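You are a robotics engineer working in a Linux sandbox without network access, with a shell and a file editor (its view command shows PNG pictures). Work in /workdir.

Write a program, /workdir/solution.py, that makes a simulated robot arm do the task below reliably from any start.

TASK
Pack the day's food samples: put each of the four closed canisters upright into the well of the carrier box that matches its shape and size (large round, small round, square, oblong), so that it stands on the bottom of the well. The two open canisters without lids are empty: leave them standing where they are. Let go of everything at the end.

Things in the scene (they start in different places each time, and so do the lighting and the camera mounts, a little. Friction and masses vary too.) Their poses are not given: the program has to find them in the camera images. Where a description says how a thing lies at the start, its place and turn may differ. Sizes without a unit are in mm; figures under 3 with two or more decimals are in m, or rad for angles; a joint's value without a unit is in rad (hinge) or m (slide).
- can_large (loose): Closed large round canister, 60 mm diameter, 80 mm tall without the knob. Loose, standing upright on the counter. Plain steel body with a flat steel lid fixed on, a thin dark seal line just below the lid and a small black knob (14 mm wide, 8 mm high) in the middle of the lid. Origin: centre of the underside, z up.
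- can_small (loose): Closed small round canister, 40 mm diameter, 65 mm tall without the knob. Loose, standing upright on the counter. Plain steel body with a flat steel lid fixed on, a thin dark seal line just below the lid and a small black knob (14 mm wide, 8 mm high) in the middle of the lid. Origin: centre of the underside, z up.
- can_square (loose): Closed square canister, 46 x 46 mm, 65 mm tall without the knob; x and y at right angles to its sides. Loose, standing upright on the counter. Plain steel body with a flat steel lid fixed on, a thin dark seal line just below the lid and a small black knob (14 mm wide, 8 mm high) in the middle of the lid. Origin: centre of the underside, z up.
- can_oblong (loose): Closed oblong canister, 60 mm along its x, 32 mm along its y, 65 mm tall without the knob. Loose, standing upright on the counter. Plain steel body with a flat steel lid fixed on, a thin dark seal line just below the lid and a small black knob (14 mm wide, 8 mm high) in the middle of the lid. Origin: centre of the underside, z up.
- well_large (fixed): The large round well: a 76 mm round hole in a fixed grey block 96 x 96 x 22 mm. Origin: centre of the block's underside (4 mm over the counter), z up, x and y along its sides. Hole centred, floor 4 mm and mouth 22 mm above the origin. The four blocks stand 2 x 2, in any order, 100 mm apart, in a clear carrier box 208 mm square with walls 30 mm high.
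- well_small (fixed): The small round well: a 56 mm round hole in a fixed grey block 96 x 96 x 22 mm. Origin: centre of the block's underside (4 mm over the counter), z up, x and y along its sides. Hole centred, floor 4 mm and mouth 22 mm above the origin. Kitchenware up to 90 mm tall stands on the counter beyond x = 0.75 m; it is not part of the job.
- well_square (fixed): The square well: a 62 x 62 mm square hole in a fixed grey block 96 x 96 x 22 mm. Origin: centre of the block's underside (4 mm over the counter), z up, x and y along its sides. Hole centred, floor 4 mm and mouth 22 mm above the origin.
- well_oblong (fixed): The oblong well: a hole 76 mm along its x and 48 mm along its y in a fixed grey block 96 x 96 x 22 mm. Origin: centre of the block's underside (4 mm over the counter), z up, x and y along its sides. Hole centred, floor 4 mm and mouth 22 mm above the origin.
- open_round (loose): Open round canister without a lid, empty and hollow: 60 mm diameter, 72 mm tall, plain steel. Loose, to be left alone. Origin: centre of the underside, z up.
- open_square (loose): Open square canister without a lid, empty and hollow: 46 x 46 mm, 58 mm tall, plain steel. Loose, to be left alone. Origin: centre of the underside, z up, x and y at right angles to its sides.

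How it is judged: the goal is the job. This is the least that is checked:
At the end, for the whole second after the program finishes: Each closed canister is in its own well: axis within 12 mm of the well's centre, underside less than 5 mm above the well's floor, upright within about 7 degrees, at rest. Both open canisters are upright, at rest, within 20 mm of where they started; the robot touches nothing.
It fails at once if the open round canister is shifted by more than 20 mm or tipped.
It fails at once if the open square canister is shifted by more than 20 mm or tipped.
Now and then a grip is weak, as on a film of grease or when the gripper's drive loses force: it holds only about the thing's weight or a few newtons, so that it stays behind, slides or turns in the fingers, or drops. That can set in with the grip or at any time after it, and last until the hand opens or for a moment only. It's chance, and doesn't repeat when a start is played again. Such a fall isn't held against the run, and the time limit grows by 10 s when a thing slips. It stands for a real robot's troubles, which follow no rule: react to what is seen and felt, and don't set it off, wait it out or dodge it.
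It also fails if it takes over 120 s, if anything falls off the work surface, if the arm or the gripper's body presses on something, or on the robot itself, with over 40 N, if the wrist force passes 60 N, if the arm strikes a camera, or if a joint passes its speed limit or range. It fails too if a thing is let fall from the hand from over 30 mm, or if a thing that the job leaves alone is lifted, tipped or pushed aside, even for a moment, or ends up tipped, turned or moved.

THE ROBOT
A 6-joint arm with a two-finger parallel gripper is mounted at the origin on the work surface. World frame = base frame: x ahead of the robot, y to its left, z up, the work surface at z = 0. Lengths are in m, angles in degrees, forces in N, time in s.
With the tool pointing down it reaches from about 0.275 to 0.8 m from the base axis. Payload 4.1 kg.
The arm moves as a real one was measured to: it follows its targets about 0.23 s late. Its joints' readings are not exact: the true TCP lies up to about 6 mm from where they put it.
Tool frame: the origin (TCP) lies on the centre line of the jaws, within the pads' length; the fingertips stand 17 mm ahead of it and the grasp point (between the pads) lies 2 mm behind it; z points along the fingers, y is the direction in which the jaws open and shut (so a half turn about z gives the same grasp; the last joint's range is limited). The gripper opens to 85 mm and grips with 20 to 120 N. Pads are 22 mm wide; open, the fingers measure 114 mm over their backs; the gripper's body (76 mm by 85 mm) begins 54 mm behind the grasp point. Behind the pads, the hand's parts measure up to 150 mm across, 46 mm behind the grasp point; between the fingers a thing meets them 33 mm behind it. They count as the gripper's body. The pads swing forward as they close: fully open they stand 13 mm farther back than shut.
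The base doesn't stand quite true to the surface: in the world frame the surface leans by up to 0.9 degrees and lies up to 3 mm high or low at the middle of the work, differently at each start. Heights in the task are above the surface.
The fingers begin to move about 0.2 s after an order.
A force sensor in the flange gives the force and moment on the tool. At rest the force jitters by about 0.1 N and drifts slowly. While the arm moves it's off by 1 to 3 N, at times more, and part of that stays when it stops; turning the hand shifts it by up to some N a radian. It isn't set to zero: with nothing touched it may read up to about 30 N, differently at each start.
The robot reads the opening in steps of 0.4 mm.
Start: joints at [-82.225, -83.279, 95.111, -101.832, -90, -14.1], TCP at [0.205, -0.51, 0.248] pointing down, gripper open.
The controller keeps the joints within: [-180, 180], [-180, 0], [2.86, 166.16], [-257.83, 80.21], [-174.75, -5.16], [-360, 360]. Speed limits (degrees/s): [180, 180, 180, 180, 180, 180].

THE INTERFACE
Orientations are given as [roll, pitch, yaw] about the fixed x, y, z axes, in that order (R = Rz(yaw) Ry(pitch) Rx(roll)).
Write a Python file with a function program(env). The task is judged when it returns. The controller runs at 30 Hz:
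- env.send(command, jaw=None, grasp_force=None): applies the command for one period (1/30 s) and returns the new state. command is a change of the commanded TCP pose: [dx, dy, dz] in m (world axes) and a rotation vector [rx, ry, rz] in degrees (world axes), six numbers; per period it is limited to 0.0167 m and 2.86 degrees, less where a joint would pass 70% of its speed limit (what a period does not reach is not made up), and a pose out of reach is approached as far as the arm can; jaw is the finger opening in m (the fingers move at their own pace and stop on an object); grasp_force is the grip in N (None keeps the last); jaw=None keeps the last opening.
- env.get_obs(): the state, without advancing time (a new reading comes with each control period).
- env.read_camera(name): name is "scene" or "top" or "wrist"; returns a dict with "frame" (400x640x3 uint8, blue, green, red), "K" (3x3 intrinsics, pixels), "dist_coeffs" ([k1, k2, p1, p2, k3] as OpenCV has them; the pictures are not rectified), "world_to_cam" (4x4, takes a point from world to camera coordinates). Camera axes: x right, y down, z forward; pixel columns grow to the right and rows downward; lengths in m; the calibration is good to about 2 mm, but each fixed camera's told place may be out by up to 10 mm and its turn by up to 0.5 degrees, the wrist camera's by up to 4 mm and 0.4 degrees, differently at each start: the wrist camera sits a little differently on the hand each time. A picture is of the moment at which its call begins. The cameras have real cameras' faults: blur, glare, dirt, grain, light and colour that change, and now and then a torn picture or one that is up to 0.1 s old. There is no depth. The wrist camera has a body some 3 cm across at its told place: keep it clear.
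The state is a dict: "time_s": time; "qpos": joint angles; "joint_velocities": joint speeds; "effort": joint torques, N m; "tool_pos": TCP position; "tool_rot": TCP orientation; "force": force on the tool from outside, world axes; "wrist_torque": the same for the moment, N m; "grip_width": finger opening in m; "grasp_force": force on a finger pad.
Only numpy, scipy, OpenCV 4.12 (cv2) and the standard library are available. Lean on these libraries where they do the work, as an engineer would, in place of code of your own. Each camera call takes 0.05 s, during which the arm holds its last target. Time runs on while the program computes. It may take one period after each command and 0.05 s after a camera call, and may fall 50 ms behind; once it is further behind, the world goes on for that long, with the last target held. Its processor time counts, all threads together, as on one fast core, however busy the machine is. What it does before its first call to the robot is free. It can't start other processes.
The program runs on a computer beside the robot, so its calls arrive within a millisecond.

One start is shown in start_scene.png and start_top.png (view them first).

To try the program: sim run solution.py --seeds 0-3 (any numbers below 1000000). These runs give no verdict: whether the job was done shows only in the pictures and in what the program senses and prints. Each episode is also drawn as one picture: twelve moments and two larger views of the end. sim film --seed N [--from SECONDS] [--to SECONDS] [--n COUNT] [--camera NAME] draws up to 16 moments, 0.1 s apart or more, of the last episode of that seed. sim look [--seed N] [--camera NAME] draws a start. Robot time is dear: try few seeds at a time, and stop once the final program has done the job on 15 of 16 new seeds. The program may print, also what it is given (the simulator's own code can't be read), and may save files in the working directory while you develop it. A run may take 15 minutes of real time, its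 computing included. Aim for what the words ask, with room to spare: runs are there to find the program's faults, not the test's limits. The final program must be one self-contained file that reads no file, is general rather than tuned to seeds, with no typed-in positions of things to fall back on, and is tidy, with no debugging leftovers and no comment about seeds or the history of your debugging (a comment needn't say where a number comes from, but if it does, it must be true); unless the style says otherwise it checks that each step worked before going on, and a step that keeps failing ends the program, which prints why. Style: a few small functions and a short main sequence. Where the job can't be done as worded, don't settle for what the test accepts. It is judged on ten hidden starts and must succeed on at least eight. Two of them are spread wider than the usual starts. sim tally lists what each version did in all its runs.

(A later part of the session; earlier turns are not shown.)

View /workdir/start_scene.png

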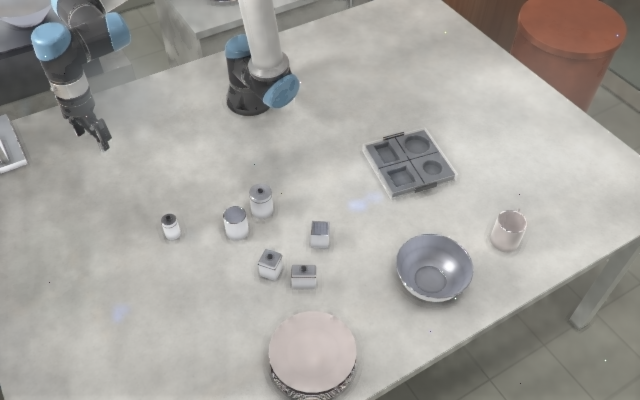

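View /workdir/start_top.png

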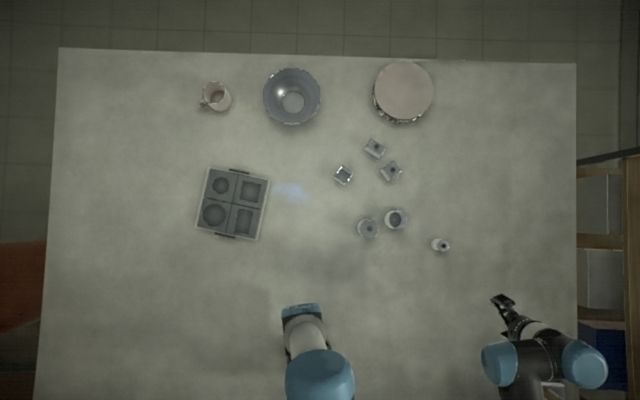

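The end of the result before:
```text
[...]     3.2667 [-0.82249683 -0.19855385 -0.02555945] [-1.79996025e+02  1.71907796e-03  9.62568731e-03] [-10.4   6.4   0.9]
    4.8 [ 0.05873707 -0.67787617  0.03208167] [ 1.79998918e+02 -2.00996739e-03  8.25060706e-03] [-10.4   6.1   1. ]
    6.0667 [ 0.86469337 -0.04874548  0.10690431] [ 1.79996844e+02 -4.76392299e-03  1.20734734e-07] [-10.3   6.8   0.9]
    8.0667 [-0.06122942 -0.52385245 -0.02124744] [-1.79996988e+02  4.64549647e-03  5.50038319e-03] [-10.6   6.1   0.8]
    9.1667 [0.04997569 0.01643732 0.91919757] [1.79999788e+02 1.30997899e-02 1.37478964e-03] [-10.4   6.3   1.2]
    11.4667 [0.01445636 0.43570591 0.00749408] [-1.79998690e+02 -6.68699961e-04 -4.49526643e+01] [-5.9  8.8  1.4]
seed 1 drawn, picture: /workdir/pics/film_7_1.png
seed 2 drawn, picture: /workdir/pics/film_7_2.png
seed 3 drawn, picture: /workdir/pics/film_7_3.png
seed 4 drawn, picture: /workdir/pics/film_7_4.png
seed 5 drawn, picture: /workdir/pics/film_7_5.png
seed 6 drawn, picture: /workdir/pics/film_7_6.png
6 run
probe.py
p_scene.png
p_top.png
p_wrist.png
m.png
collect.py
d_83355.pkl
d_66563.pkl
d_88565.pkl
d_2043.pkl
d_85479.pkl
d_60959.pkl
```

```bash
cd /workdir/dev; i=1; for f in $(ls -tr d_*.pkl); do mv $f s$i.pkl; i=$((i+1)); done; python3 -c "
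import cv2,numpy as np,pickle
for s in range(1,7):
    S,l=pickle.load(open(f's{s}.pkl','rb'))
    I=[S[i]['frame'] for i in (2,4,6,8,10,12,14,1)]
    cv2.imwrite(f'm{s}.png',np.vstack([np.hstack(I[i:i+2]) for i in (0,2,4,6)]))
    print(S[2]['K'],S[2]['dist_coeffs'])
"
```

View /workdir/dev/m1.png

View /workdir/dev/m2.png

View /workdir/dev/m6.png

```text
[[489.59   0.   316.41]
 [  0.   489.59 177.19]
 [  0.     0.     1.  ]] [0. 0. 0. 0. 0.]
[[489.59   0.   316.41]
 [  0.   489.59 177.19]
 [  0.     0.     1.  ]] [0. 0. 0. 0. 0.]
[[489.59   0.   316.41]
 [  0.   489.59 177.19]
 [  0.     0.     1.  ]] [0. 0. 0. 0. 0.]
[[489.59   0.   316.41]
 [  0.   489.59 177.19]
 [  0.     0.     1.  ]] [0. 0. 0. 0. 0.]
[[489.59   0.   316.41]
 [  0.   489.59 177.19]
 [  0.     0.     1.  ]] [0. 0. 0. 0. 0.]
[[489.59   0.   316.41]
 [  0.   489.59 177.19]
 [  0.     0.     1.  ]] [0. 0. 0. 0. 0.]
```

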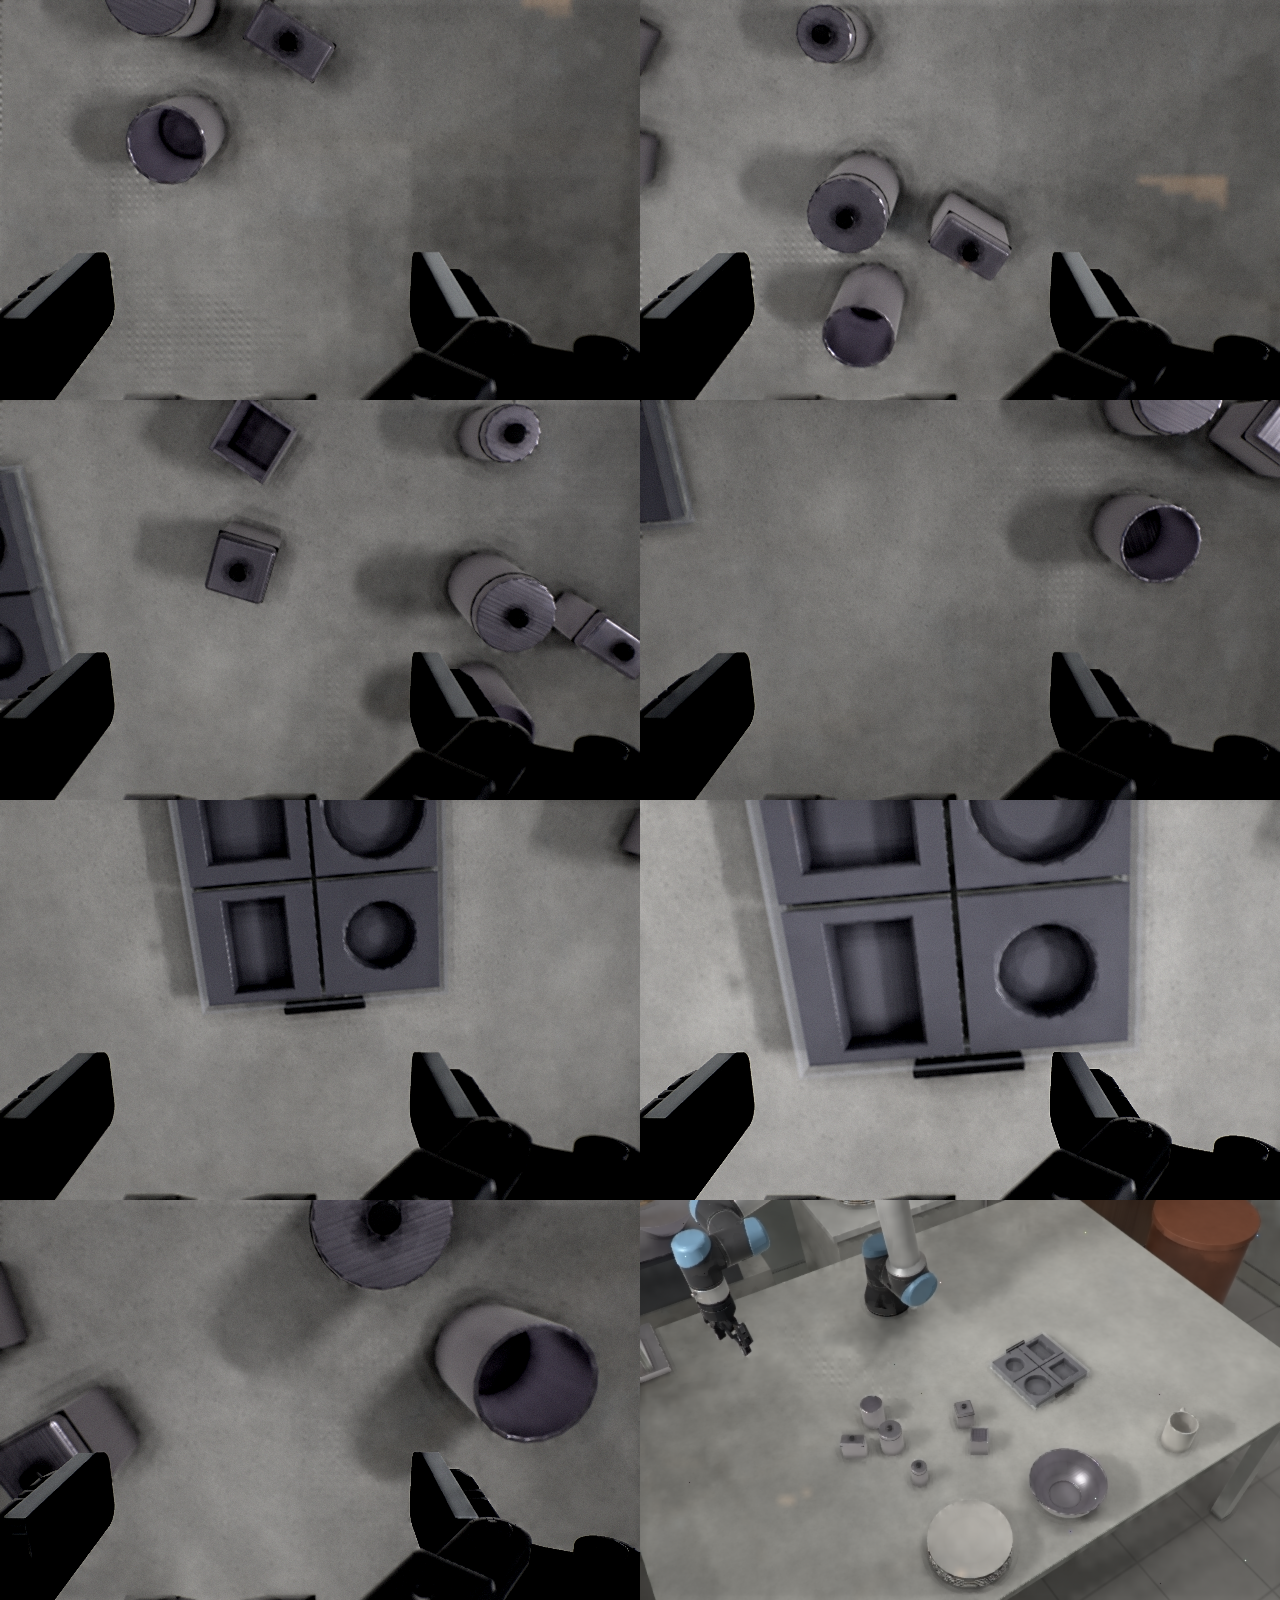

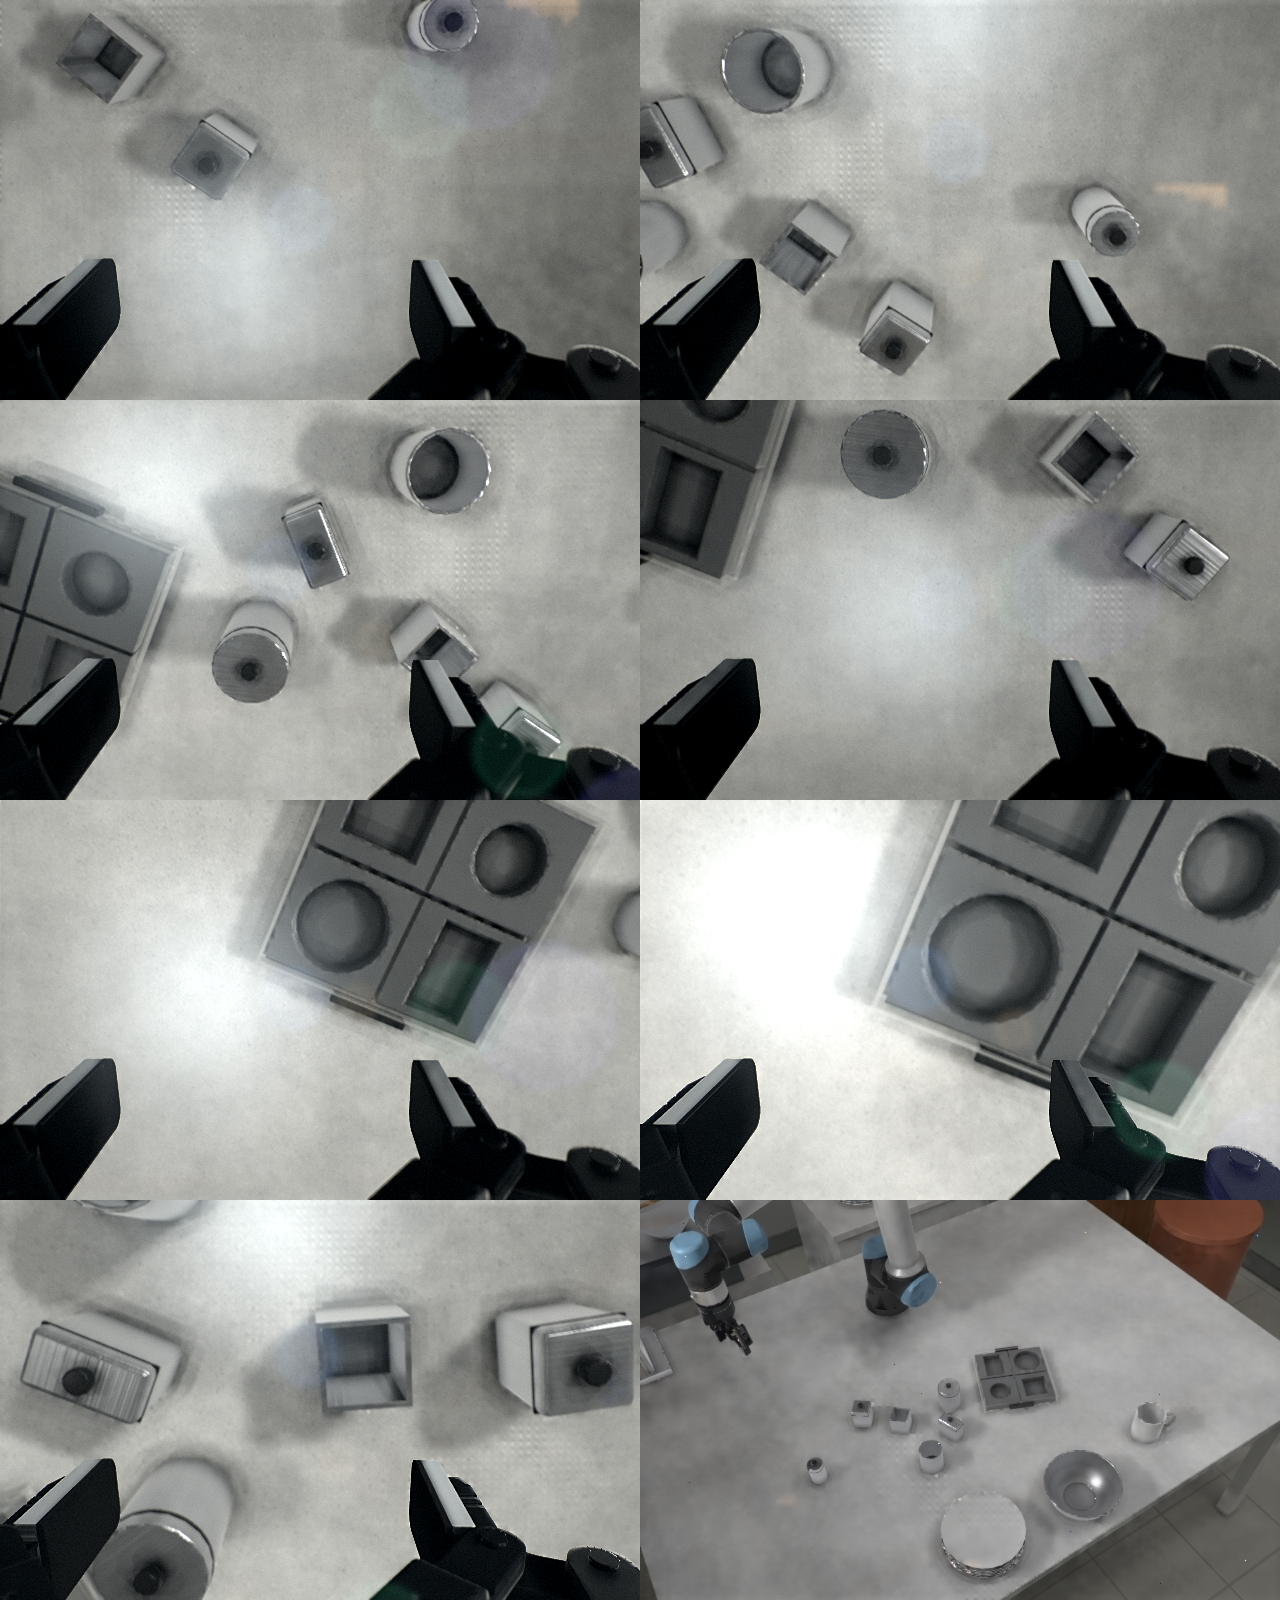

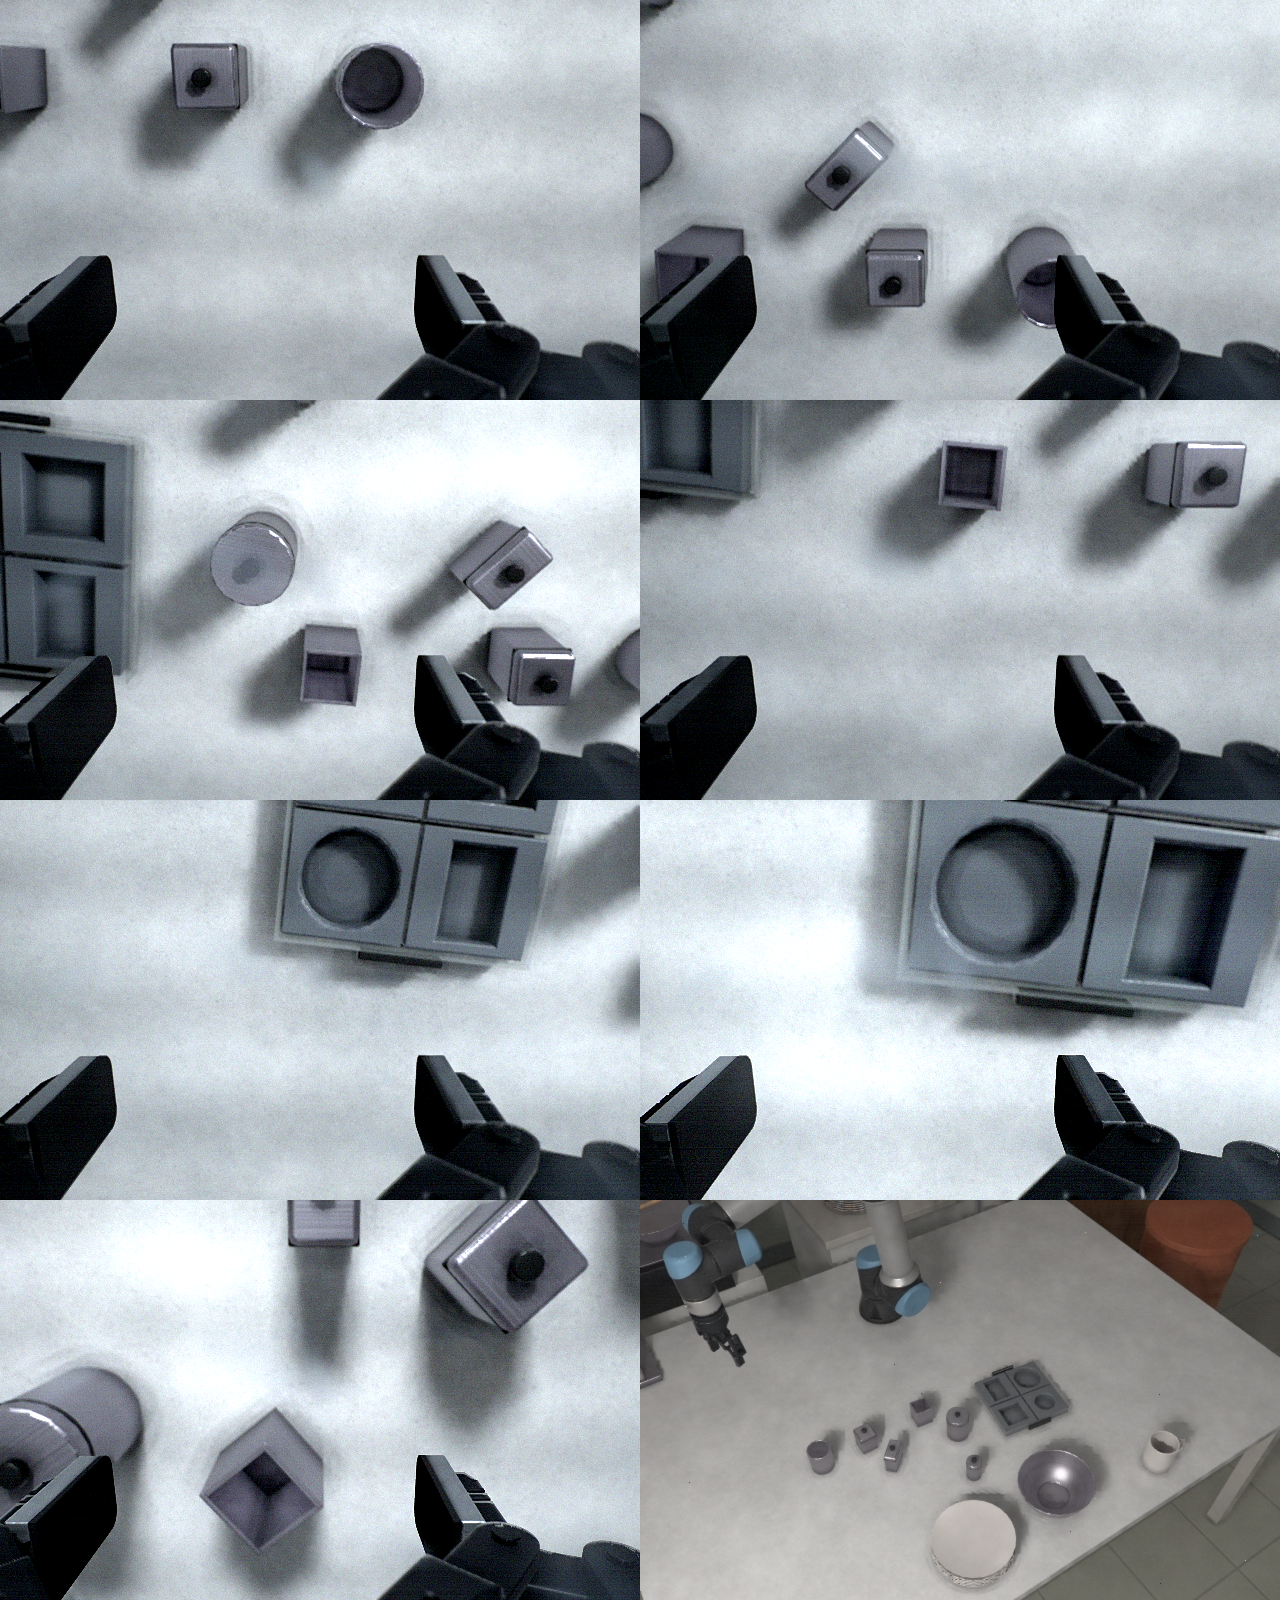

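```bash
cd /workdir/dev; python3 -c "
import cv2,numpy as np,pickle
from scipy.spatial.transform import Rotation as Rot
np.set_printoptions(precision=4,suppress=True,linewidth=150)
for s in range(1,7):
    S,l=pickle.load(open(f's{s}.pkl','rb'))
    for i in (2,14):
        o=S[i]['obs'];T=np.eye(4);T[:3,:3]=Rot.from_euler('xyz',o['tool_rot'],degrees=True).as_matrix();T[:3,3]=o['tool_pos']
        M=np.linalg.inv(T)@np.linalg.inv(S[i]['world_to_cam']);print(s,M[:3,3],Rot.from_matrix(M[:3,:3]).as_euler('xyz',degrees=True))
    print([round(float(np.abs(S[i]['frame'].astype(float)-S[i+1]['frame']).mean()),1) for i in range(2,16,2)])
for o in l[55:96]: print(round(o['time_s'],3),o['tool_pos'],o['force'])
"
cat > collect2.py <<'E'
import numpy as np, cv2, pickle, time
from scipy.spatial.transform import Rotation as Rot
def down(yaw): return Rot.from_euler('xyz',[180,0,yaw],degrees=True)
def program(env):
    o=env.get_obs(); P=[np.array(o['tool_pos']),Rot.from_euler('xyz',o['tool_rot'],degrees=True)]
    shots=[]
    def shot(c):
        d=env.read_camera(c); d['obs']=env.get_obs(); d['name']=c; shots.append(d)
    def go(p,yaw):
        dp=np.array(p)-P[0]; dr=(down(yaw)*P[1].inv()).as_rotvec(degrees=True)
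        n=int(max(np.linalg.norm(dp)/0.013,np.linalg.norm(dr)/2.6,6)*1.57)+1
        s=np.diff((1-np.cos(np.linspace(0,np.pi,n+1)))/2)
        for k in s: env.send(np.r_[dp*k,dr*k])
        P[:]=np.array(p),down(yaw)
        for i in range(10): env.send(np.zeros(6))
    shot('top');shot('scene')
    for az in range(-55,56,10):
        a=np.radians(az); go((.55*np.cos(a),.55*np.sin(a),.42),az+90); shot('wrist')
    n=int(abs(shots[0]["world_to_cam"][0,3])*1e6)%100000
    print(n)
    pickle.dump(shots,open(f'dev/a_{n}.pkl','wb'))
E
cd ..; sim run dev/collect2.py --seeds 10-17
```

```text
1 [ 0.0661  0.0173 -0.125 ] [-14.9134  -0.0383  90.0223]
1 [ 0.0662  0.017  -0.125 ] [-14.9135  -0.0437  89.9712]
[2.6, 2.7, 2.7, 2.6, 2.6, 2.5, 2.6]
2 [ 0.0661  0.0173 -0.125 ] [-14.9144  -0.0436  90.0237]
2 [ 0.0662  0.017  -0.125 ] [-14.9135  -0.0414  89.9698]
[2.7, 2.8, 3.0, 2.8, 2.8, 9.1, 3.3]
3 [ 0.0662  0.0173 -0.125 ] [-14.9137  -0.0421  90.023 ]
3 [ 0.0662  0.017  -0.125 ] [-14.912   -0.0418  89.9705]
[2.6, 2.7, 2.7, 2.6, 2.7, 1.9, 2.7]
4 [ 0.0661  0.0173 -0.125 ] [-14.9139  -0.0429  90.0251]
4 [ 0.0662  0.017  -0.125 ] [-14.9144  -0.0419  89.9712]
[3.0, 3.1, 3.1, 3.0, 3.1, 3.1, 3.1]
5 [ 0.0661  0.0173 -0.125 ] [-14.9141  -0.0439  90.0251]
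5 [ 0.0662  0.017  -0.125 ] [-14.9132  -0.0427  89.9712]
[2.4, 2.5, 2.7, 2.5, 2.4, 2.4, 2.5]
6 [ 0.0661  0.0173 -0.125 ] [-14.9139  -0.0419  90.023 ]
6 [ 0.0662  0.017  -0.125 ] [-14.912   -0.0442  89.9712]
[11.1, 11.4, 10.7, 11.0, 11.9, 11.3, 11.3]
1.967 [ 0.4196 -0.3603  0.2999] [-10.5452   6.4024   0.5435]
2.0 [ 0.4197 -0.3602  0.2999] [-10.5004   6.4987   0.7015]
2.133 [ 0.4199 -0.3601  0.3   ] [-10.7181   6.7192   0.6594]
2.167 [ 0.4199 -0.36    0.3   ] [-10.6467   6.56     0.6974]
2.2 [ 0.4201 -0.36    0.3   ] [-11.1338   6.5656   0.5553]
2.233 [ 0.4204 -0.36    0.3   ] [-11.2781   6.3895   0.498 ]
2.267 [ 0.4213 -0.3598  0.3   ] [-11.532    6.6017   0.5551]
2.3 [ 0.423  -0.3595  0.3   ] [-11.7894   6.907    0.9067]
2.333 [ 0.4256 -0.3591  0.3   ] [-11.8593   6.6903   0.908 ]
2.367 [ 0.4292 -0.3585  0.3001] [-12.4467   6.9228   0.2449]
2.4 [ 0.434  -0.3577  0.3002] [-11.895    6.9815  -0.3656]
2.433 [ 0.44   -0.3567  0.3003] [-11.9091   5.9956   0.4426]
2.467 [ 0.4471 -0.3556  0.3004] [-11.7204   6.8205   1.5714]
2.5 [ 0.4553 -0.3543  0.3006] [-10.7001   5.1051   1.7378]
2.533 [ 0.4643 -0.3528  0.3007] [-10.3038   6.3617   1.9595]
2.567 [ 0.4741 -0.3513  0.3008] [-10.1294   6.2089   1.793 ]
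2.6 [ 0.4843 -0.3496  0.3009] [-10.7951   5.8684   1.9184]
2.633 [ 0.4949 -0.3478  0.301 ] [-10.4988   6.6      1.9986]
2.667 [ 0.5056 -0.3459  0.3011] [-9.9439  7.4165  1.4956]
2.7 [ 0.5161 -0.344   0.3011] [-10.1265   7.3679   0.8741]
2.733 [ 0.5261 -0.3421  0.3011] [-8.4671  7.4091 -0.5944]
2.767 [ 0.5355 -0.3403  0.301 ] [-9.3413  6.9776  0.0968]
2.8 [ 0.544  -0.3386  0.3009] [-9.6552  5.8038  1.0582]
2.833 [ 0.5513 -0.337   0.3008] [-8.586   5.9881  2.0685]
2.867 [ 0.5575 -0.3356  0.3006] [-9.8806  6.513   0.8638]
2.9 [ 0.5625 -0.3344  0.3004] [-10.0616   6.5449   0.3298]
2.933 [ 0.5665 -0.3334  0.3003] [-9.7783  6.6567  0.3264]
2.967 [ 0.5697 -0.3326  0.3002] [-9.7753  6.2327  0.3427]
3.0 [ 0.5721 -0.332   0.3001] [-10.0523   6.5864   0.6354]
3.033 [ 0.574  -0.3315  0.3001] [-10.7564   6.8433   0.6306]
3.067 [ 0.5754 -0.3312  0.3001] [-9.9273  6.9046  0.8642]
3.1 [ 0.5765 -0.3309  0.3   ] [-10.2019   6.9235   0.969 ]
3.133 [ 0.5774 -0.3307  0.3   ] [-10.55     6.7329   1.3951]
3.167 [ 0.578  -0.3305  0.3   ] [-10.3549   6.6019   1.1768]
3.2 [ 0.5785 -0.3304  0.3   ] [-10.0519   6.8594   1.2375]
3.233 [ 0.5789 -0.3303  0.3   ] [-10.0777   6.7414   1.1411]
3.267 [ 0.5792 -0.3302  0.3   ] [-10.3975   6.4236   0.9148]
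3.4 [ 0.5797 -0.3301  0.3   ] [-10.3301   6.4082   0.9031]
3.433 [ 0.5798 -0.33    0.3   ] [-10.2526   6.2094   0.9211]
3.467 [ 0.5799 -0.33    0.3   ] [-10.1182   6.0412   0.7494]
3.5 [ 0.5799 -0.3297  0.3   ] [-10.0361   5.8491   0.9082]
seed 10: ran (12.5 s)
  peaks (forces smoothed over 0.04 s; joint_speed as a share of its limit): {'wrist_N': 1.57, 'joint_speed': 0.36}
  printed:
    41807
seed 11: ran (12.5 s)
  peaks (forces smoothed over 0.04 s; joint_speed as a share of its limit): {'wrist_N': 1.57, 'joint_speed': 0.36}
  printed:
    3329
seed 12: ran (12.5 s)
  peaks (forces smoothed over 0.04 s; joint_speed as a share of its limit): {'wrist_N': 1.56, 'joint_speed': 0.36}
  printed:
    22544
seed 13: ran (12.5 s)
  peaks (forces smoothed over 0.04 s; joint_speed as a share of its limit): {'wrist_N': 1.56, 'joint_speed': 0.36}
  printed:
    5551
seed 14: ran (12.5 s)
  peaks (forces smoothed over 0.04 s; joint_speed as a share of its limit): {'wrist_N': 1.57, 'joint_speed': 0.36}
  printed:
    33115
seed 15: ran (12.5 s)
  peaks (forces smoothed over 0.04 s; joint_speed as a share of its limit): {'wrist_N': 1.57, 'joint_speed': 0.36}
  printed:
    9401
seed 16: ran (12.5 s)
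  peaks (forces smoothed over 0.04 s; joint_speed as a share of its limit): {'wrist_N': 1.56, 'joint_speed': 0.36}
  printed:
    1236
seed 17: ran (12.5 s)
  peaks (forces smoothed over 0.04 s; joint_speed as a share of its limit): {'wrist_N': 1.57, 'joint_speed': 0.36}
  printed:
    3205
seed 10 drawn, picture: /workdir/pics/film_15_10.png
seed 11 drawn, picture: /workdir/pics/film_15_11.png
seed 12 drawn, picture: /workdir/pics/film_15_12.png
seed 13 drawn, picture: /workdir/pics/film_15_13.png
seed 14 drawn, picture: /workdir/pics/film_15_14.png
seed 15 drawn, picture: /workdir/pics/film_15_15.png
seed 16 drawn, picture: /workdir/pics/film_15_16.png
seed 17 drawn, picture: /workdir/pics/film_15_17.png
8 run
```

```bash
cd /workdir/dev; for p in 10:41807 11:3329 12:22544 13:5551 14:33115 15:9401 16:1236 17:3205; do mv a_${p#*:}.pkl a${p%:*}.pkl; done
cat > per.py <<'E'
from dataclasses import dataclass
import cv2
import numpy as np
from scipy.ndimage import map_coordinates
from scipy.optimize import linear_sum_assignment, minimize
from scipy.spatial.transform import Rotation

cv2.setNumThreads(1)

@dataclass(frozen=True)
class Shape:
    length: float
    width: float
    height: float
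    symmetry: int

CLOSED = {"large": Shape(0.060, 0.060, 0.080, 0), "small": Shape(0.040, 0.040, 0.065, 0),
          "square": Shape(0.046, 0.046, 0.065, 90), "oblong": Shape(0.060, 0.032, 0.065, 180)}
OPEN = {"open round": Shape(0.060, 0.060, 0.072, 0), "open square": Shape(0.046, 0.046, 0.058, 90)}
CANS = {**CLOSED, **OPEN}
KNOB = Shape(0.014, 0.014, 0.008, 0)
HOLES = {"large": Shape(0.076, 0.076, 0.026, 0), "small": Shape(0.056, 0.056, 0.026, 0),
         "square": Shape(0.062, 0.062, 0.026, 90), "oblong": Shape(0.076, 0.048, 0.026, 180)}
BLOCK = Shape(0.096, 0.096, 0.026, 90)
CELLS = np.array([[1, 1, 0], [-1, 1, 0], [-1, -1, 0], [1, -1, 0]]) * 0.05
FINGERS = [np.array([[0, 285], [65, 243], [128, 243], [132, 330], [90, 400], [0, 400]]),
           np.array([[400, 243], [460, 243], [545, 320], [640, 330], [640, 400], [355, 400], [400, 350]])]

def turn(yaw):
    return Rotation.from_euler("z", yaw, degrees=True).as_matrix()

def outline(shape, step=0.002):
    if shape.symmetry == 0:
        a = np.linspace(0, 2 * np.pi, int(np.pi * shape.width / step), endpoint=False)
        c, s, o = np.cos(a), np.sin(a), 0 * a
        pts, tan = np.c_[c, s, o] * shape.width / 2, np.c_[-s, c, o]
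    else:
        corners = CELLS * 10 * [shape.length, shape.width, 0]
        sides = [np.linspace(a, b, int(np.linalg.norm(b - a) / step))[1:-1] for a, b in zip(corners, np.roll(corners, 1, 0))]
        pts = np.vstack(sides)
        tan = np.vstack([np.gradient(s, axis=0) for s in sides])
        tan /= np.linalg.norm(tan, axis=1, keepdims=True)
    return np.stack([pts + [0, 0, shape.height], tan])

def placed(model, pose):
    out = model @ turn(pose[3]).T
    out[0] += pose[:3]
    return out

def edge_field(gray, floor):
    g = cv2.Sobel(gray, cv2.CV_32F, 1, 0, scale=0.125), cv2.Sobel(gray, cv2.CV_32F, 0, 1, scale=0.125)
    n = g[0] ** 2 + g[1] ** 2 + floor ** 2
    return np.dstack([(g[0] ** 2 - g[1] ** 2) / n, 2 * g[0] * g[1] / n])

class View:
    def __init__(self, shot):
        self.K, self.pose = shot["K"], shot["world_to_cam"][:3]
        gray = cv2.cvtColor(cv2.undistort(shot["frame"], self.K, shot["dist_coeffs"]), cv2.COLOR_BGR2GRAY)
        self.gray = cv2.GaussianBlur(np.log(gray.astype(np.float32) + 25), (0, 0), 1.0)
        self.free = np.zeros_like(self.gray)
        self.free[4:-4, 4:-4] = 1
        cv2.fillPoly(self.free, FINGERS, 0)
        self.floor = 4 * float(np.median(np.abs(np.diff(self.gray[:240:2], axis=1)))) + 0.005
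        self.edges = edge_field(self.gray, self.floor) * self.free[..., None]

    def pixels(self, pts, shift=0):
        p = (pts @ self.pose[:, :3].T + self.pose[:, 3] + shift) @ self.K.T
        return p[:, :2] / p[:, 2:]

def sample(img, uv):
    return cv2.remap(img, uv[None].astype(np.float32), None, cv2.INTER_LINEAR)[0]

AREA, RES = np.array([[0.2, -0.66], [0.86, 0.66]]), 0.002
def plane_edges(views, z):
    size = tuple(((AREA[1] - AREA[0]) / RES).astype(int))
    total, seen = 0, 0
    for v in views:
        H = v.K @ v.pose @ np.array([[RES, 0, AREA[0, 0]], [0, RES, AREA[0, 1]], [0, 0, z], [0, 0, 1]])
        gray, free = (cv2.warpPerspective(i, H, size, flags=cv2.INTER_LINEAR | cv2.WARP_INVERSE_MAP) for i in (v.gray, v.free))
        free = cv2.erode(free, None)[..., None]
        total, seen = total + edge_field(gray, 1.5 * v.floor) * free, seen + free
    return cv2.GaussianBlur(total / (seen + 0.5), (0, 0), 0.7)

def match(edges, model, yaws):
    half = int(np.linalg.norm(model[0, :, :2], axis=1).max() / RES) + 2
    scores = []
    for yaw in yaws:
        pts, tan = placed(model, [0, 0, 0, yaw])
        col, row = np.rint(pts[:, :2] / RES + half).astype(int).T
        kernel = np.zeros((2 * half + 1, 2 * half + 1, 2), np.float32)
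        np.add.at(kernel, (row, col), np.c_[tan[:, 1] ** 2 - tan[:, 0] ** 2, -2 * tan[:, 0] * tan[:, 1]] / len(pts))
        scores.append(sum(cv2.filter2D(edges[..., i], -1, kernel[..., i], borderType=cv2.BORDER_CONSTANT) for i in (0, 1)))
    return np.max(scores, 0), np.array(yaws)[np.argmax(scores, 0)]
E
cat > t1.py <<'E'
from per import *
import pickle,time
box=np.concatenate([placed(outline(BLOCK),[*c,0]) for c in CELLS],1)
rows=[]
for s in range(10,18):
    S=pickle.load(open(f'a{s}.pkl','rb'));t=time.process_time()
    V=[View(x) for x in S[2:]]
    print(s,np.round([v.floor for v in V],3))
    E=plane_edges(V,.026); sc,yw=match(E,box,range(0,90,3))
    def peaks(sc,yw,n):
        sc=sc.copy();o=[]
        for i in range(n):
            _,m,_,(c,r)=cv2.minMaxLoc(sc);o.append(f"{m:.2f}@({AREA[0,0]+c*RES:.3f},{AREA[0,1]+r*RES:.3f},{yw[r,c]})");cv2.circle(sc,(c,r),20,-1,-1)
        return ' '.join(o)
    print(' box',peaks(sc,yw,2))
    for k,sh in {**CANS,'knob':Shape(.014,.014,.073,0),'knobL':Shape(.014,.014,.088,0)}.items():
        E=plane_edges(V,sh.height); sc,yw=match(E,outline(sh),range(0,max(sh.symmetry,1),6))
        print(f' {k:12}',peaks(sc,yw,5))
        if k=='square': rows.append(np.clip(np.linalg.norm(E,axis=2)*400,0,255))
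    print(time.process_time()-t)
cv2.imwrite('m.png',np.vstack([np.hstack(rows[:4]),np.hstack(rows[4:])]))
E
python3 t1.py
```

View /workdir/dev/m.png

```text
10 [0.019 0.018 0.019 0.019 0.019 0.019 0.022 0.021 0.02  0.018 0.016 0.016]
 box 0.60@(0.504,0.166,69) 0.38@(0.472,0.072,72)
 large        0.67@(0.438,-0.116,0) 0.50@(0.476,-0.340,0) 0.45@(0.524,0.126,0) 0.36@(0.562,0.216,0) 0.35@(0.602,-0.378,0)
 small        0.52@(0.442,-0.116,0) 0.51@(0.510,-0.202,0) 0.46@(0.322,-0.378,0) 0.41@(0.560,0.208,0) 0.38@(0.586,-0.074,0)
 square       0.50@(0.330,-0.378,48) 0.47@(0.614,-0.378,78) 0.39@(0.558,0.214,72) 0.35@(0.606,-0.324,0) 0.34@(0.578,-0.034,12)
 oblong       0.52@(0.582,-0.084,72) 0.42@(0.510,-0.162,90) 0.42@(0.468,0.246,156) 0.38@(0.762,-0.140,72) 0.35@(0.330,-0.368,48)
 open round   0.69@(0.436,-0.120,0) 0.51@(0.524,0.122,0) 0.47@(0.476,-0.342,0) 0.36@(0.608,-0.372,0) 0.36@(0.566,0.212,0)
 open square  0.47@(0.328,-0.378,48) 0.47@(0.616,-0.380,72) 0.44@(0.560,0.212,72) 0.35@(0.582,-0.072,66) 0.35@(0.608,-0.326,0)
 knob         0.66@(0.584,-0.082,0) 0.65@(0.508,-0.206,0) 0.63@(0.330,-0.376,0) 0.53@(0.476,-0.340,0) 0.36@(0.794,0.398,0)
 knobL        0.63@(0.478,-0.336,0) 0.50@(0.510,-0.202,0) 0.47@(0.584,-0.076,0) 0.45@(0.334,-0.374,0) 0.36@(0.784,0.398,0)
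6.3894850409999995
11 [0.019 0.02  0.02  0.022 0.023 0.022 0.024 0.022 0.019 0.018 0.017 0.018]
 box 0.60@(0.624,0.166,63) 0.40@(0.580,0.078,63)
 large        0.55@(0.482,-0.128,0) 0.46@(0.630,0.114,0) 0.41@(0.410,-0.224,0) 0.34@(0.828,0.054,0) 0.31@(0.534,-0.402,0)
 small        0.45@(0.460,-0.314,0) 0.43@(0.416,-0.226,0) 0.38@(0.578,-0.174,0) 0.38@(0.632,0.114,0) 0.37@(0.590,0.244,0)
 square       0.47@(0.578,-0.184,0) 0.41@(0.408,-0.060,42) 0.32@(0.550,0.170,66) 0.31@(0.636,0.112,30) 0.31@(0.542,-0.412,30)
 oblong       0.42@(0.672,0.200,150) 0.42@(0.538,-0.424,114) 0.37@(0.824,-0.198,66) 0.31@(0.814,-0.264,102) 0.28@(0.646,0.168,150)
 open round   0.56@(0.480,-0.132,0) 0.50@(0.630,0.114,0) 0.48@(0.408,-0.226,0) 0.32@(0.532,-0.406,0) 0.32@(0.554,0.166,0)
 open square  0.49@(0.406,-0.060,48) 0.45@(0.578,-0.188,0) 0.34@(0.638,0.110,24) 0.33@(0.550,0.158,60) 0.30@(0.592,0.242,30)
 knob         0.67@(0.578,-0.182,0) 0.63@(0.540,-0.424,0) 0.61@(0.458,-0.314,0) 0.59@(0.480,-0.132,0) 0.24@(0.696,0.162,0)
 knobL        0.59@(0.482,-0.128,0) 0.43@(0.578,-0.178,0) 0.43@(0.536,-0.422,0) 0.39@(0.460,-0.312,0) 0.27@(0.692,0.164,0)
5.551716688000001
12 [0.028 0.028 0.029 0.028 0.029 0.028 0.027 0.026 0.027 0.029 0.026 0.026]
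 box 0.55@(0.476,0.302,72) 0.37@(0.444,0.206,72)
 large        0.61@(0.428,-0.118,0) 0.52@(0.500,-0.456,0) 0.34@(0.688,-0.066,0) 0.32@(0.518,0.352,0) 0.31@(0.574,-0.386,0)
 small        0.50@(0.518,-0.312,0) 0.49@(0.410,-0.412,0) 0.38@(0.508,-0.468,0) 0.38@(0.570,-0.196,0) 0.36@(0.430,-0.122,0)
 square       0.64@(0.412,-0.410,24) 0.53@(0.702,-0.086,54) 0.31@(0.422,-0.124,24) 0.30@(0.438,0.374,72) 0.27@(0.570,-0.206,12)
 oblong       0.53@(0.562,-0.200,12) 0.39@(0.434,0.384,156) 0.33@(0.828,-0.132,54) 0.31@(0.810,-0.174,72) 0.31@(0.450,0.434,156)
 open round   0.59@(0.426,-0.122,0) 0.48@(0.502,-0.458,0) 0.35@(0.690,-0.068,0) 0.34@(0.418,-0.400,0) 0.33@(0.520,0.338,0)
 open square  0.60@(0.410,-0.412,24) 0.49@(0.704,-0.088,54) 0.30@(0.440,0.360,72) 0.30@(0.510,0.244,72) 0.28@(0.420,-0.126,30)
 knob         0.41@(0.702,-0.082,0) 0.40@(0.562,-0.198,0) 0.37@(0.516,-0.314,0) 0.24@(0.500,-0.460,0) 0.23@(0.396,-0.402,0)
 knobL        0.40@(0.698,-0.080,0) 0.39@(0.562,-0.192,0) 0.37@(0.518,-0.306,0) 0.32@(0.500,-0.454,0) 0.21@(0.588,0.386,0)
4.651919597999999
13 [0.017 0.017 0.018 0.019 0.02  0.019 0.02  0.02  0.019 0.018 0.016 0.016]
 box 0.61@(0.572,0.256,75) 0.42@(0.550,0.158,78)
 large        0.62@(0.396,-0.294,0) 0.60@(0.592,-0.342,0) 0.50@(0.518,0.326,0) 0.34@(0.614,0.290,0) 0.32@(0.596,0.216,0)
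 small        0.63@(0.442,-0.030,0) 0.53@(0.588,-0.338,0) 0.46@(0.614,0.298,0) 0.44@(0.520,0.332,0) 0.43@(0.656,-0.086,0)
 square       0.58@(0.430,-0.132,42) 0.57@(0.666,-0.226,30) 0.35@(0.652,-0.084,30) 0.35@(0.596,0.204,78) 0.34@(0.524,0.328,42)
 oblong       0.59@(0.648,-0.096,36) 0.36@(0.630,-0.060,30) 0.35@(0.794,-0.108,36) 0.32@(0.658,-0.220,120) 0.32@(0.512,0.196,174)
 open round   0.64@(0.592,-0.346,0) 0.57@(0.394,-0.298,0) 0.53@(0.520,0.326,0) 0.36@(0.618,0.290,0) 0.35@(0.586,0.214,0)
 open square  0.62@(0.430,-0.134,42) 0.59@(0.668,-0.228,30) 0.36@(0.596,0.204,78) 0.35@(0.526,0.328,36) 0.35@(0.618,0.296,30)
 knob         0.69@(0.648,-0.094,0) 0.61@(0.434,-0.130,0) 0.60@(0.446,-0.028,0) 0.49@(0.394,-0.296,0) 0.30@(0.682,-0.228,0)
 knobL        0.65@(0.398,-0.292,0) 0.46@(0.646,-0.088,0) 0.30@(0.436,-0.132,0) 0.24@(0.448,-0.020,0) 0.23@(0.584,-0.320,0)
4.688184445000001
14 [0.018 0.019 0.019 0.02  0.02  0.02  0.022 0.024 0.023 0.02  0.019 0.018]
 box 0.67@(0.536,0.258,21) 0.39@(0.572,0.164,21)
 large        0.67@(0.614,-0.240,0) 0.55@(0.506,0.038,0) 0.47@(0.584,0.240,0) 0.40@(0.424,-0.420,0) 0.38@(0.816,0.108,0)
 small        0.55@(0.466,-0.350,0) 0.47@(0.612,-0.236,0) 0.44@(0.470,-0.116,0) 0.44@(0.576,-0.388,0) 0.41@(0.552,0.328,0)
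 square       0.61@(0.576,-0.388,36) 0.56@(0.470,-0.118,72) 0.38@(0.426,-0.424,60) 0.38@(0.596,-0.340,48) 0.36@(0.614,-0.246,18)
 oblong       0.56@(0.400,-0.462,156) 0.44@(0.490,-0.308,60) 0.40@(0.800,-0.110,42) 0.40@(0.418,-0.426,162) 0.39@(0.470,0.294,24)
 open round   0.68@(0.614,-0.242,0) 0.50@(0.506,0.036,0) 0.50@(0.588,0.240,0) 0.44@(0.422,-0.422,0) 0.39@(0.818,0.110,0)
 open square  0.62@(0.576,-0.390,42) 0.55@(0.468,-0.118,72) 0.41@(0.508,0.206,18) 0.40@(0.424,-0.426,66) 0.38@(0.598,-0.342,48)
 knob         0.65@(0.470,-0.346,0) 0.64@(0.472,-0.114,0) 0.60@(0.402,-0.460,0) 0.43@(0.506,0.038,0) 0.30@(0.594,-0.388,0)
 knobL        0.67@(0.508,0.042,0) 0.49@(0.470,-0.344,0) 0.45@(0.404,-0.456,0) 0.41@(0.474,-0.108,0) 0.26@(0.588,-0.384,0)
4.506569627000001
15 [0.016 0.017 0.018 0.018 0.018 0.017 0.019 0.018 0.018 0.016 0.016 0.016]
 box 0.60@(0.544,0.310,63) 0.40@(0.498,0.220,63)
 large        0.55@(0.440,-0.234,0) 0.53@(0.468,0.302,0) 0.53@(0.556,-0.312,0) 0.34@(0.516,0.032,0) 0.33@(0.588,0.344,0)
 small        0.51@(0.446,-0.098,0) 0.48@(0.466,0.300,0) 0.47@(0.426,-0.408,0) 0.46@(0.590,0.336,0) 0.46@(0.440,-0.234,0)
 square       0.55@(0.428,-0.406,78) 0.52@(0.520,0.020,36) 0.35@(0.554,0.260,66) 0.35@(0.514,0.378,66) 0.34@(0.538,-0.402,72)
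 oblong       0.52@(0.518,-0.448,78) 0.45@(0.506,0.392,156) 0.37@(0.448,-0.372,162) 0.35@(0.802,-0.216,60) 0.33@(0.502,0.340,156)
 open round   0.59@(0.438,-0.238,0) 0.56@(0.470,0.300,0) 0.46@(0.556,-0.314,0) 0.38@(0.592,0.336,0) 0.35@(0.514,0.024,0)
 open square  0.55@(0.426,-0.408,78) 0.48@(0.514,0.016,30) 0.40@(0.556,0.256,72) 0.37@(0.522,0.374,66) 0.36@(0.468,0.302,24)
 knob         0.63@(0.518,0.022,0) 0.61@(0.450,-0.096,0) 0.47@(0.520,-0.446,0) 0.45@(0.558,-0.312,0) 0.30@(0.444,-0.394,0)
 knobL        0.63@(0.558,-0.308,0) 0.54@(0.518,0.026,0) 0.52@(0.520,-0.442,0) 0.44@(0.452,-0.090,0) 0.35@(0.838,0.338,0)
5.2806022489999975
16 [0.019 0.019 0.02  0.02  0.021 0.021 0.022 0.021 0.02  0.019 0.018 0.019]
 box 0.63@(0.604,0.226,81) 0.40@(0.588,0.126,81)
 large        0.60@(0.594,-0.340,0) 0.53@(0.430,-0.210,0) 0.45@(0.648,0.268,0) 0.34@(0.554,0.300,0) 0.31@(0.464,-0.494,0)
 small        0.54@(0.422,-0.132,0) 0.45@(0.602,-0.056,0) 0.42@(0.590,-0.338,0) 0.41@(0.642,0.286,0) 0.40@(0.534,-0.142,0)
 square       0.64@(0.602,-0.056,0) 0.54@(0.534,-0.146,54) 0.37@(0.458,-0.484,54) 0.37@(0.550,0.292,84) 0.36@(0.590,-0.348,6)
 oblong       0.48@(0.464,-0.498,144) 0.43@(0.634,0.178,174) 0.40@(0.598,-0.046,96) 0.39@(0.820,-0.076,24) 0.36@(0.498,-0.452,132)
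 open round   0.58@(0.594,-0.342,0) 0.47@(0.638,0.274,0) 0.44@(0.428,-0.214,0) 0.36@(0.554,0.298,0) 0.36@(0.532,0.204,0)
 open square  0.57@(0.604,-0.058,0) 0.48@(0.536,-0.142,54) 0.38@(0.550,0.298,84) 0.33@(0.498,-0.460,42) 0.33@(0.644,-0.290,30)
 knob         0.60@(0.536,-0.140,0) 0.58@(0.426,-0.128,0) 0.51@(0.466,-0.494,0) 0.24@(0.626,-0.320,0) 0.22@(0.606,-0.358,0)
 knobL        0.57@(0.536,-0.136,0) 0.56@(0.436,-0.206,0) 0.48@(0.466,-0.490,0) 0.43@(0.428,-0.126,0) 0.25@(0.608,-0.350,0)
5.5192774559999975
17 [0.022 0.022 0.023 0.024 0.027 0.029 0.03  0.025 0.021 0.021 0.023 0.023]
 box 0.64@(0.584,0.084,81) 0.40@(0.572,-0.014,84)
 large        0.63@(0.506,-0.178,0) 0.61@(0.556,-0.354,0) 0.40@(0.616,-0.088,0) 0.35@(0.610,0.048,0) 0.32@(0.518,0.072,0)
 small        0.46@(0.622,-0.106,0) 0.41@(0.522,-0.478,0) 0.40@(0.492,-0.182,0) 0.39@(0.624,-0.206,0) 0.35@(0.444,-0.064,0)
 square       0.62@(0.620,-0.102,42) 0.56@(0.624,-0.206,18) 0.44@(0.612,-0.166,18) 0.38@(0.596,-0.044,24) 0.36@(0.556,-0.364,24)
 oblong       0.52@(0.444,-0.070,108) 0.41@(0.436,-0.002,114) 0.36@(0.598,-0.132,108) 0.35@(0.794,-0.242,84) 0.34@(0.630,0.138,174)
 open round   0.62@(0.556,-0.358,0) 0.56@(0.506,-0.176,0) 0.43@(0.616,-0.092,0) 0.38@(0.614,0.042,0) 0.34@(0.518,0.068,0)
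 open square  0.61@(0.622,-0.106,42) 0.56@(0.624,-0.206,18) 0.43@(0.612,-0.162,12) 0.38@(0.446,-0.062,24) 0.36@(0.598,-0.052,24)
 knob         0.58@(0.622,-0.204,0) 0.57@(0.522,-0.472,0) 0.37@(0.444,-0.066,0) 0.35@(0.502,-0.182,0) 0.24@(0.634,-0.100,0)
 knobL        0.52@(0.520,-0.466,0) 0.48@(0.620,-0.200,0) 0.34@(0.504,-0.170,0) 0.31@(0.448,-0.062,0) 0.23@(0.810,0.380,0)
6.062946090000004
[ WARN:0@43.774] global loadsave.cpp:1063 imwrite_ Unsupported depth image for selected encoder is fallbacked to CV_8U.
```

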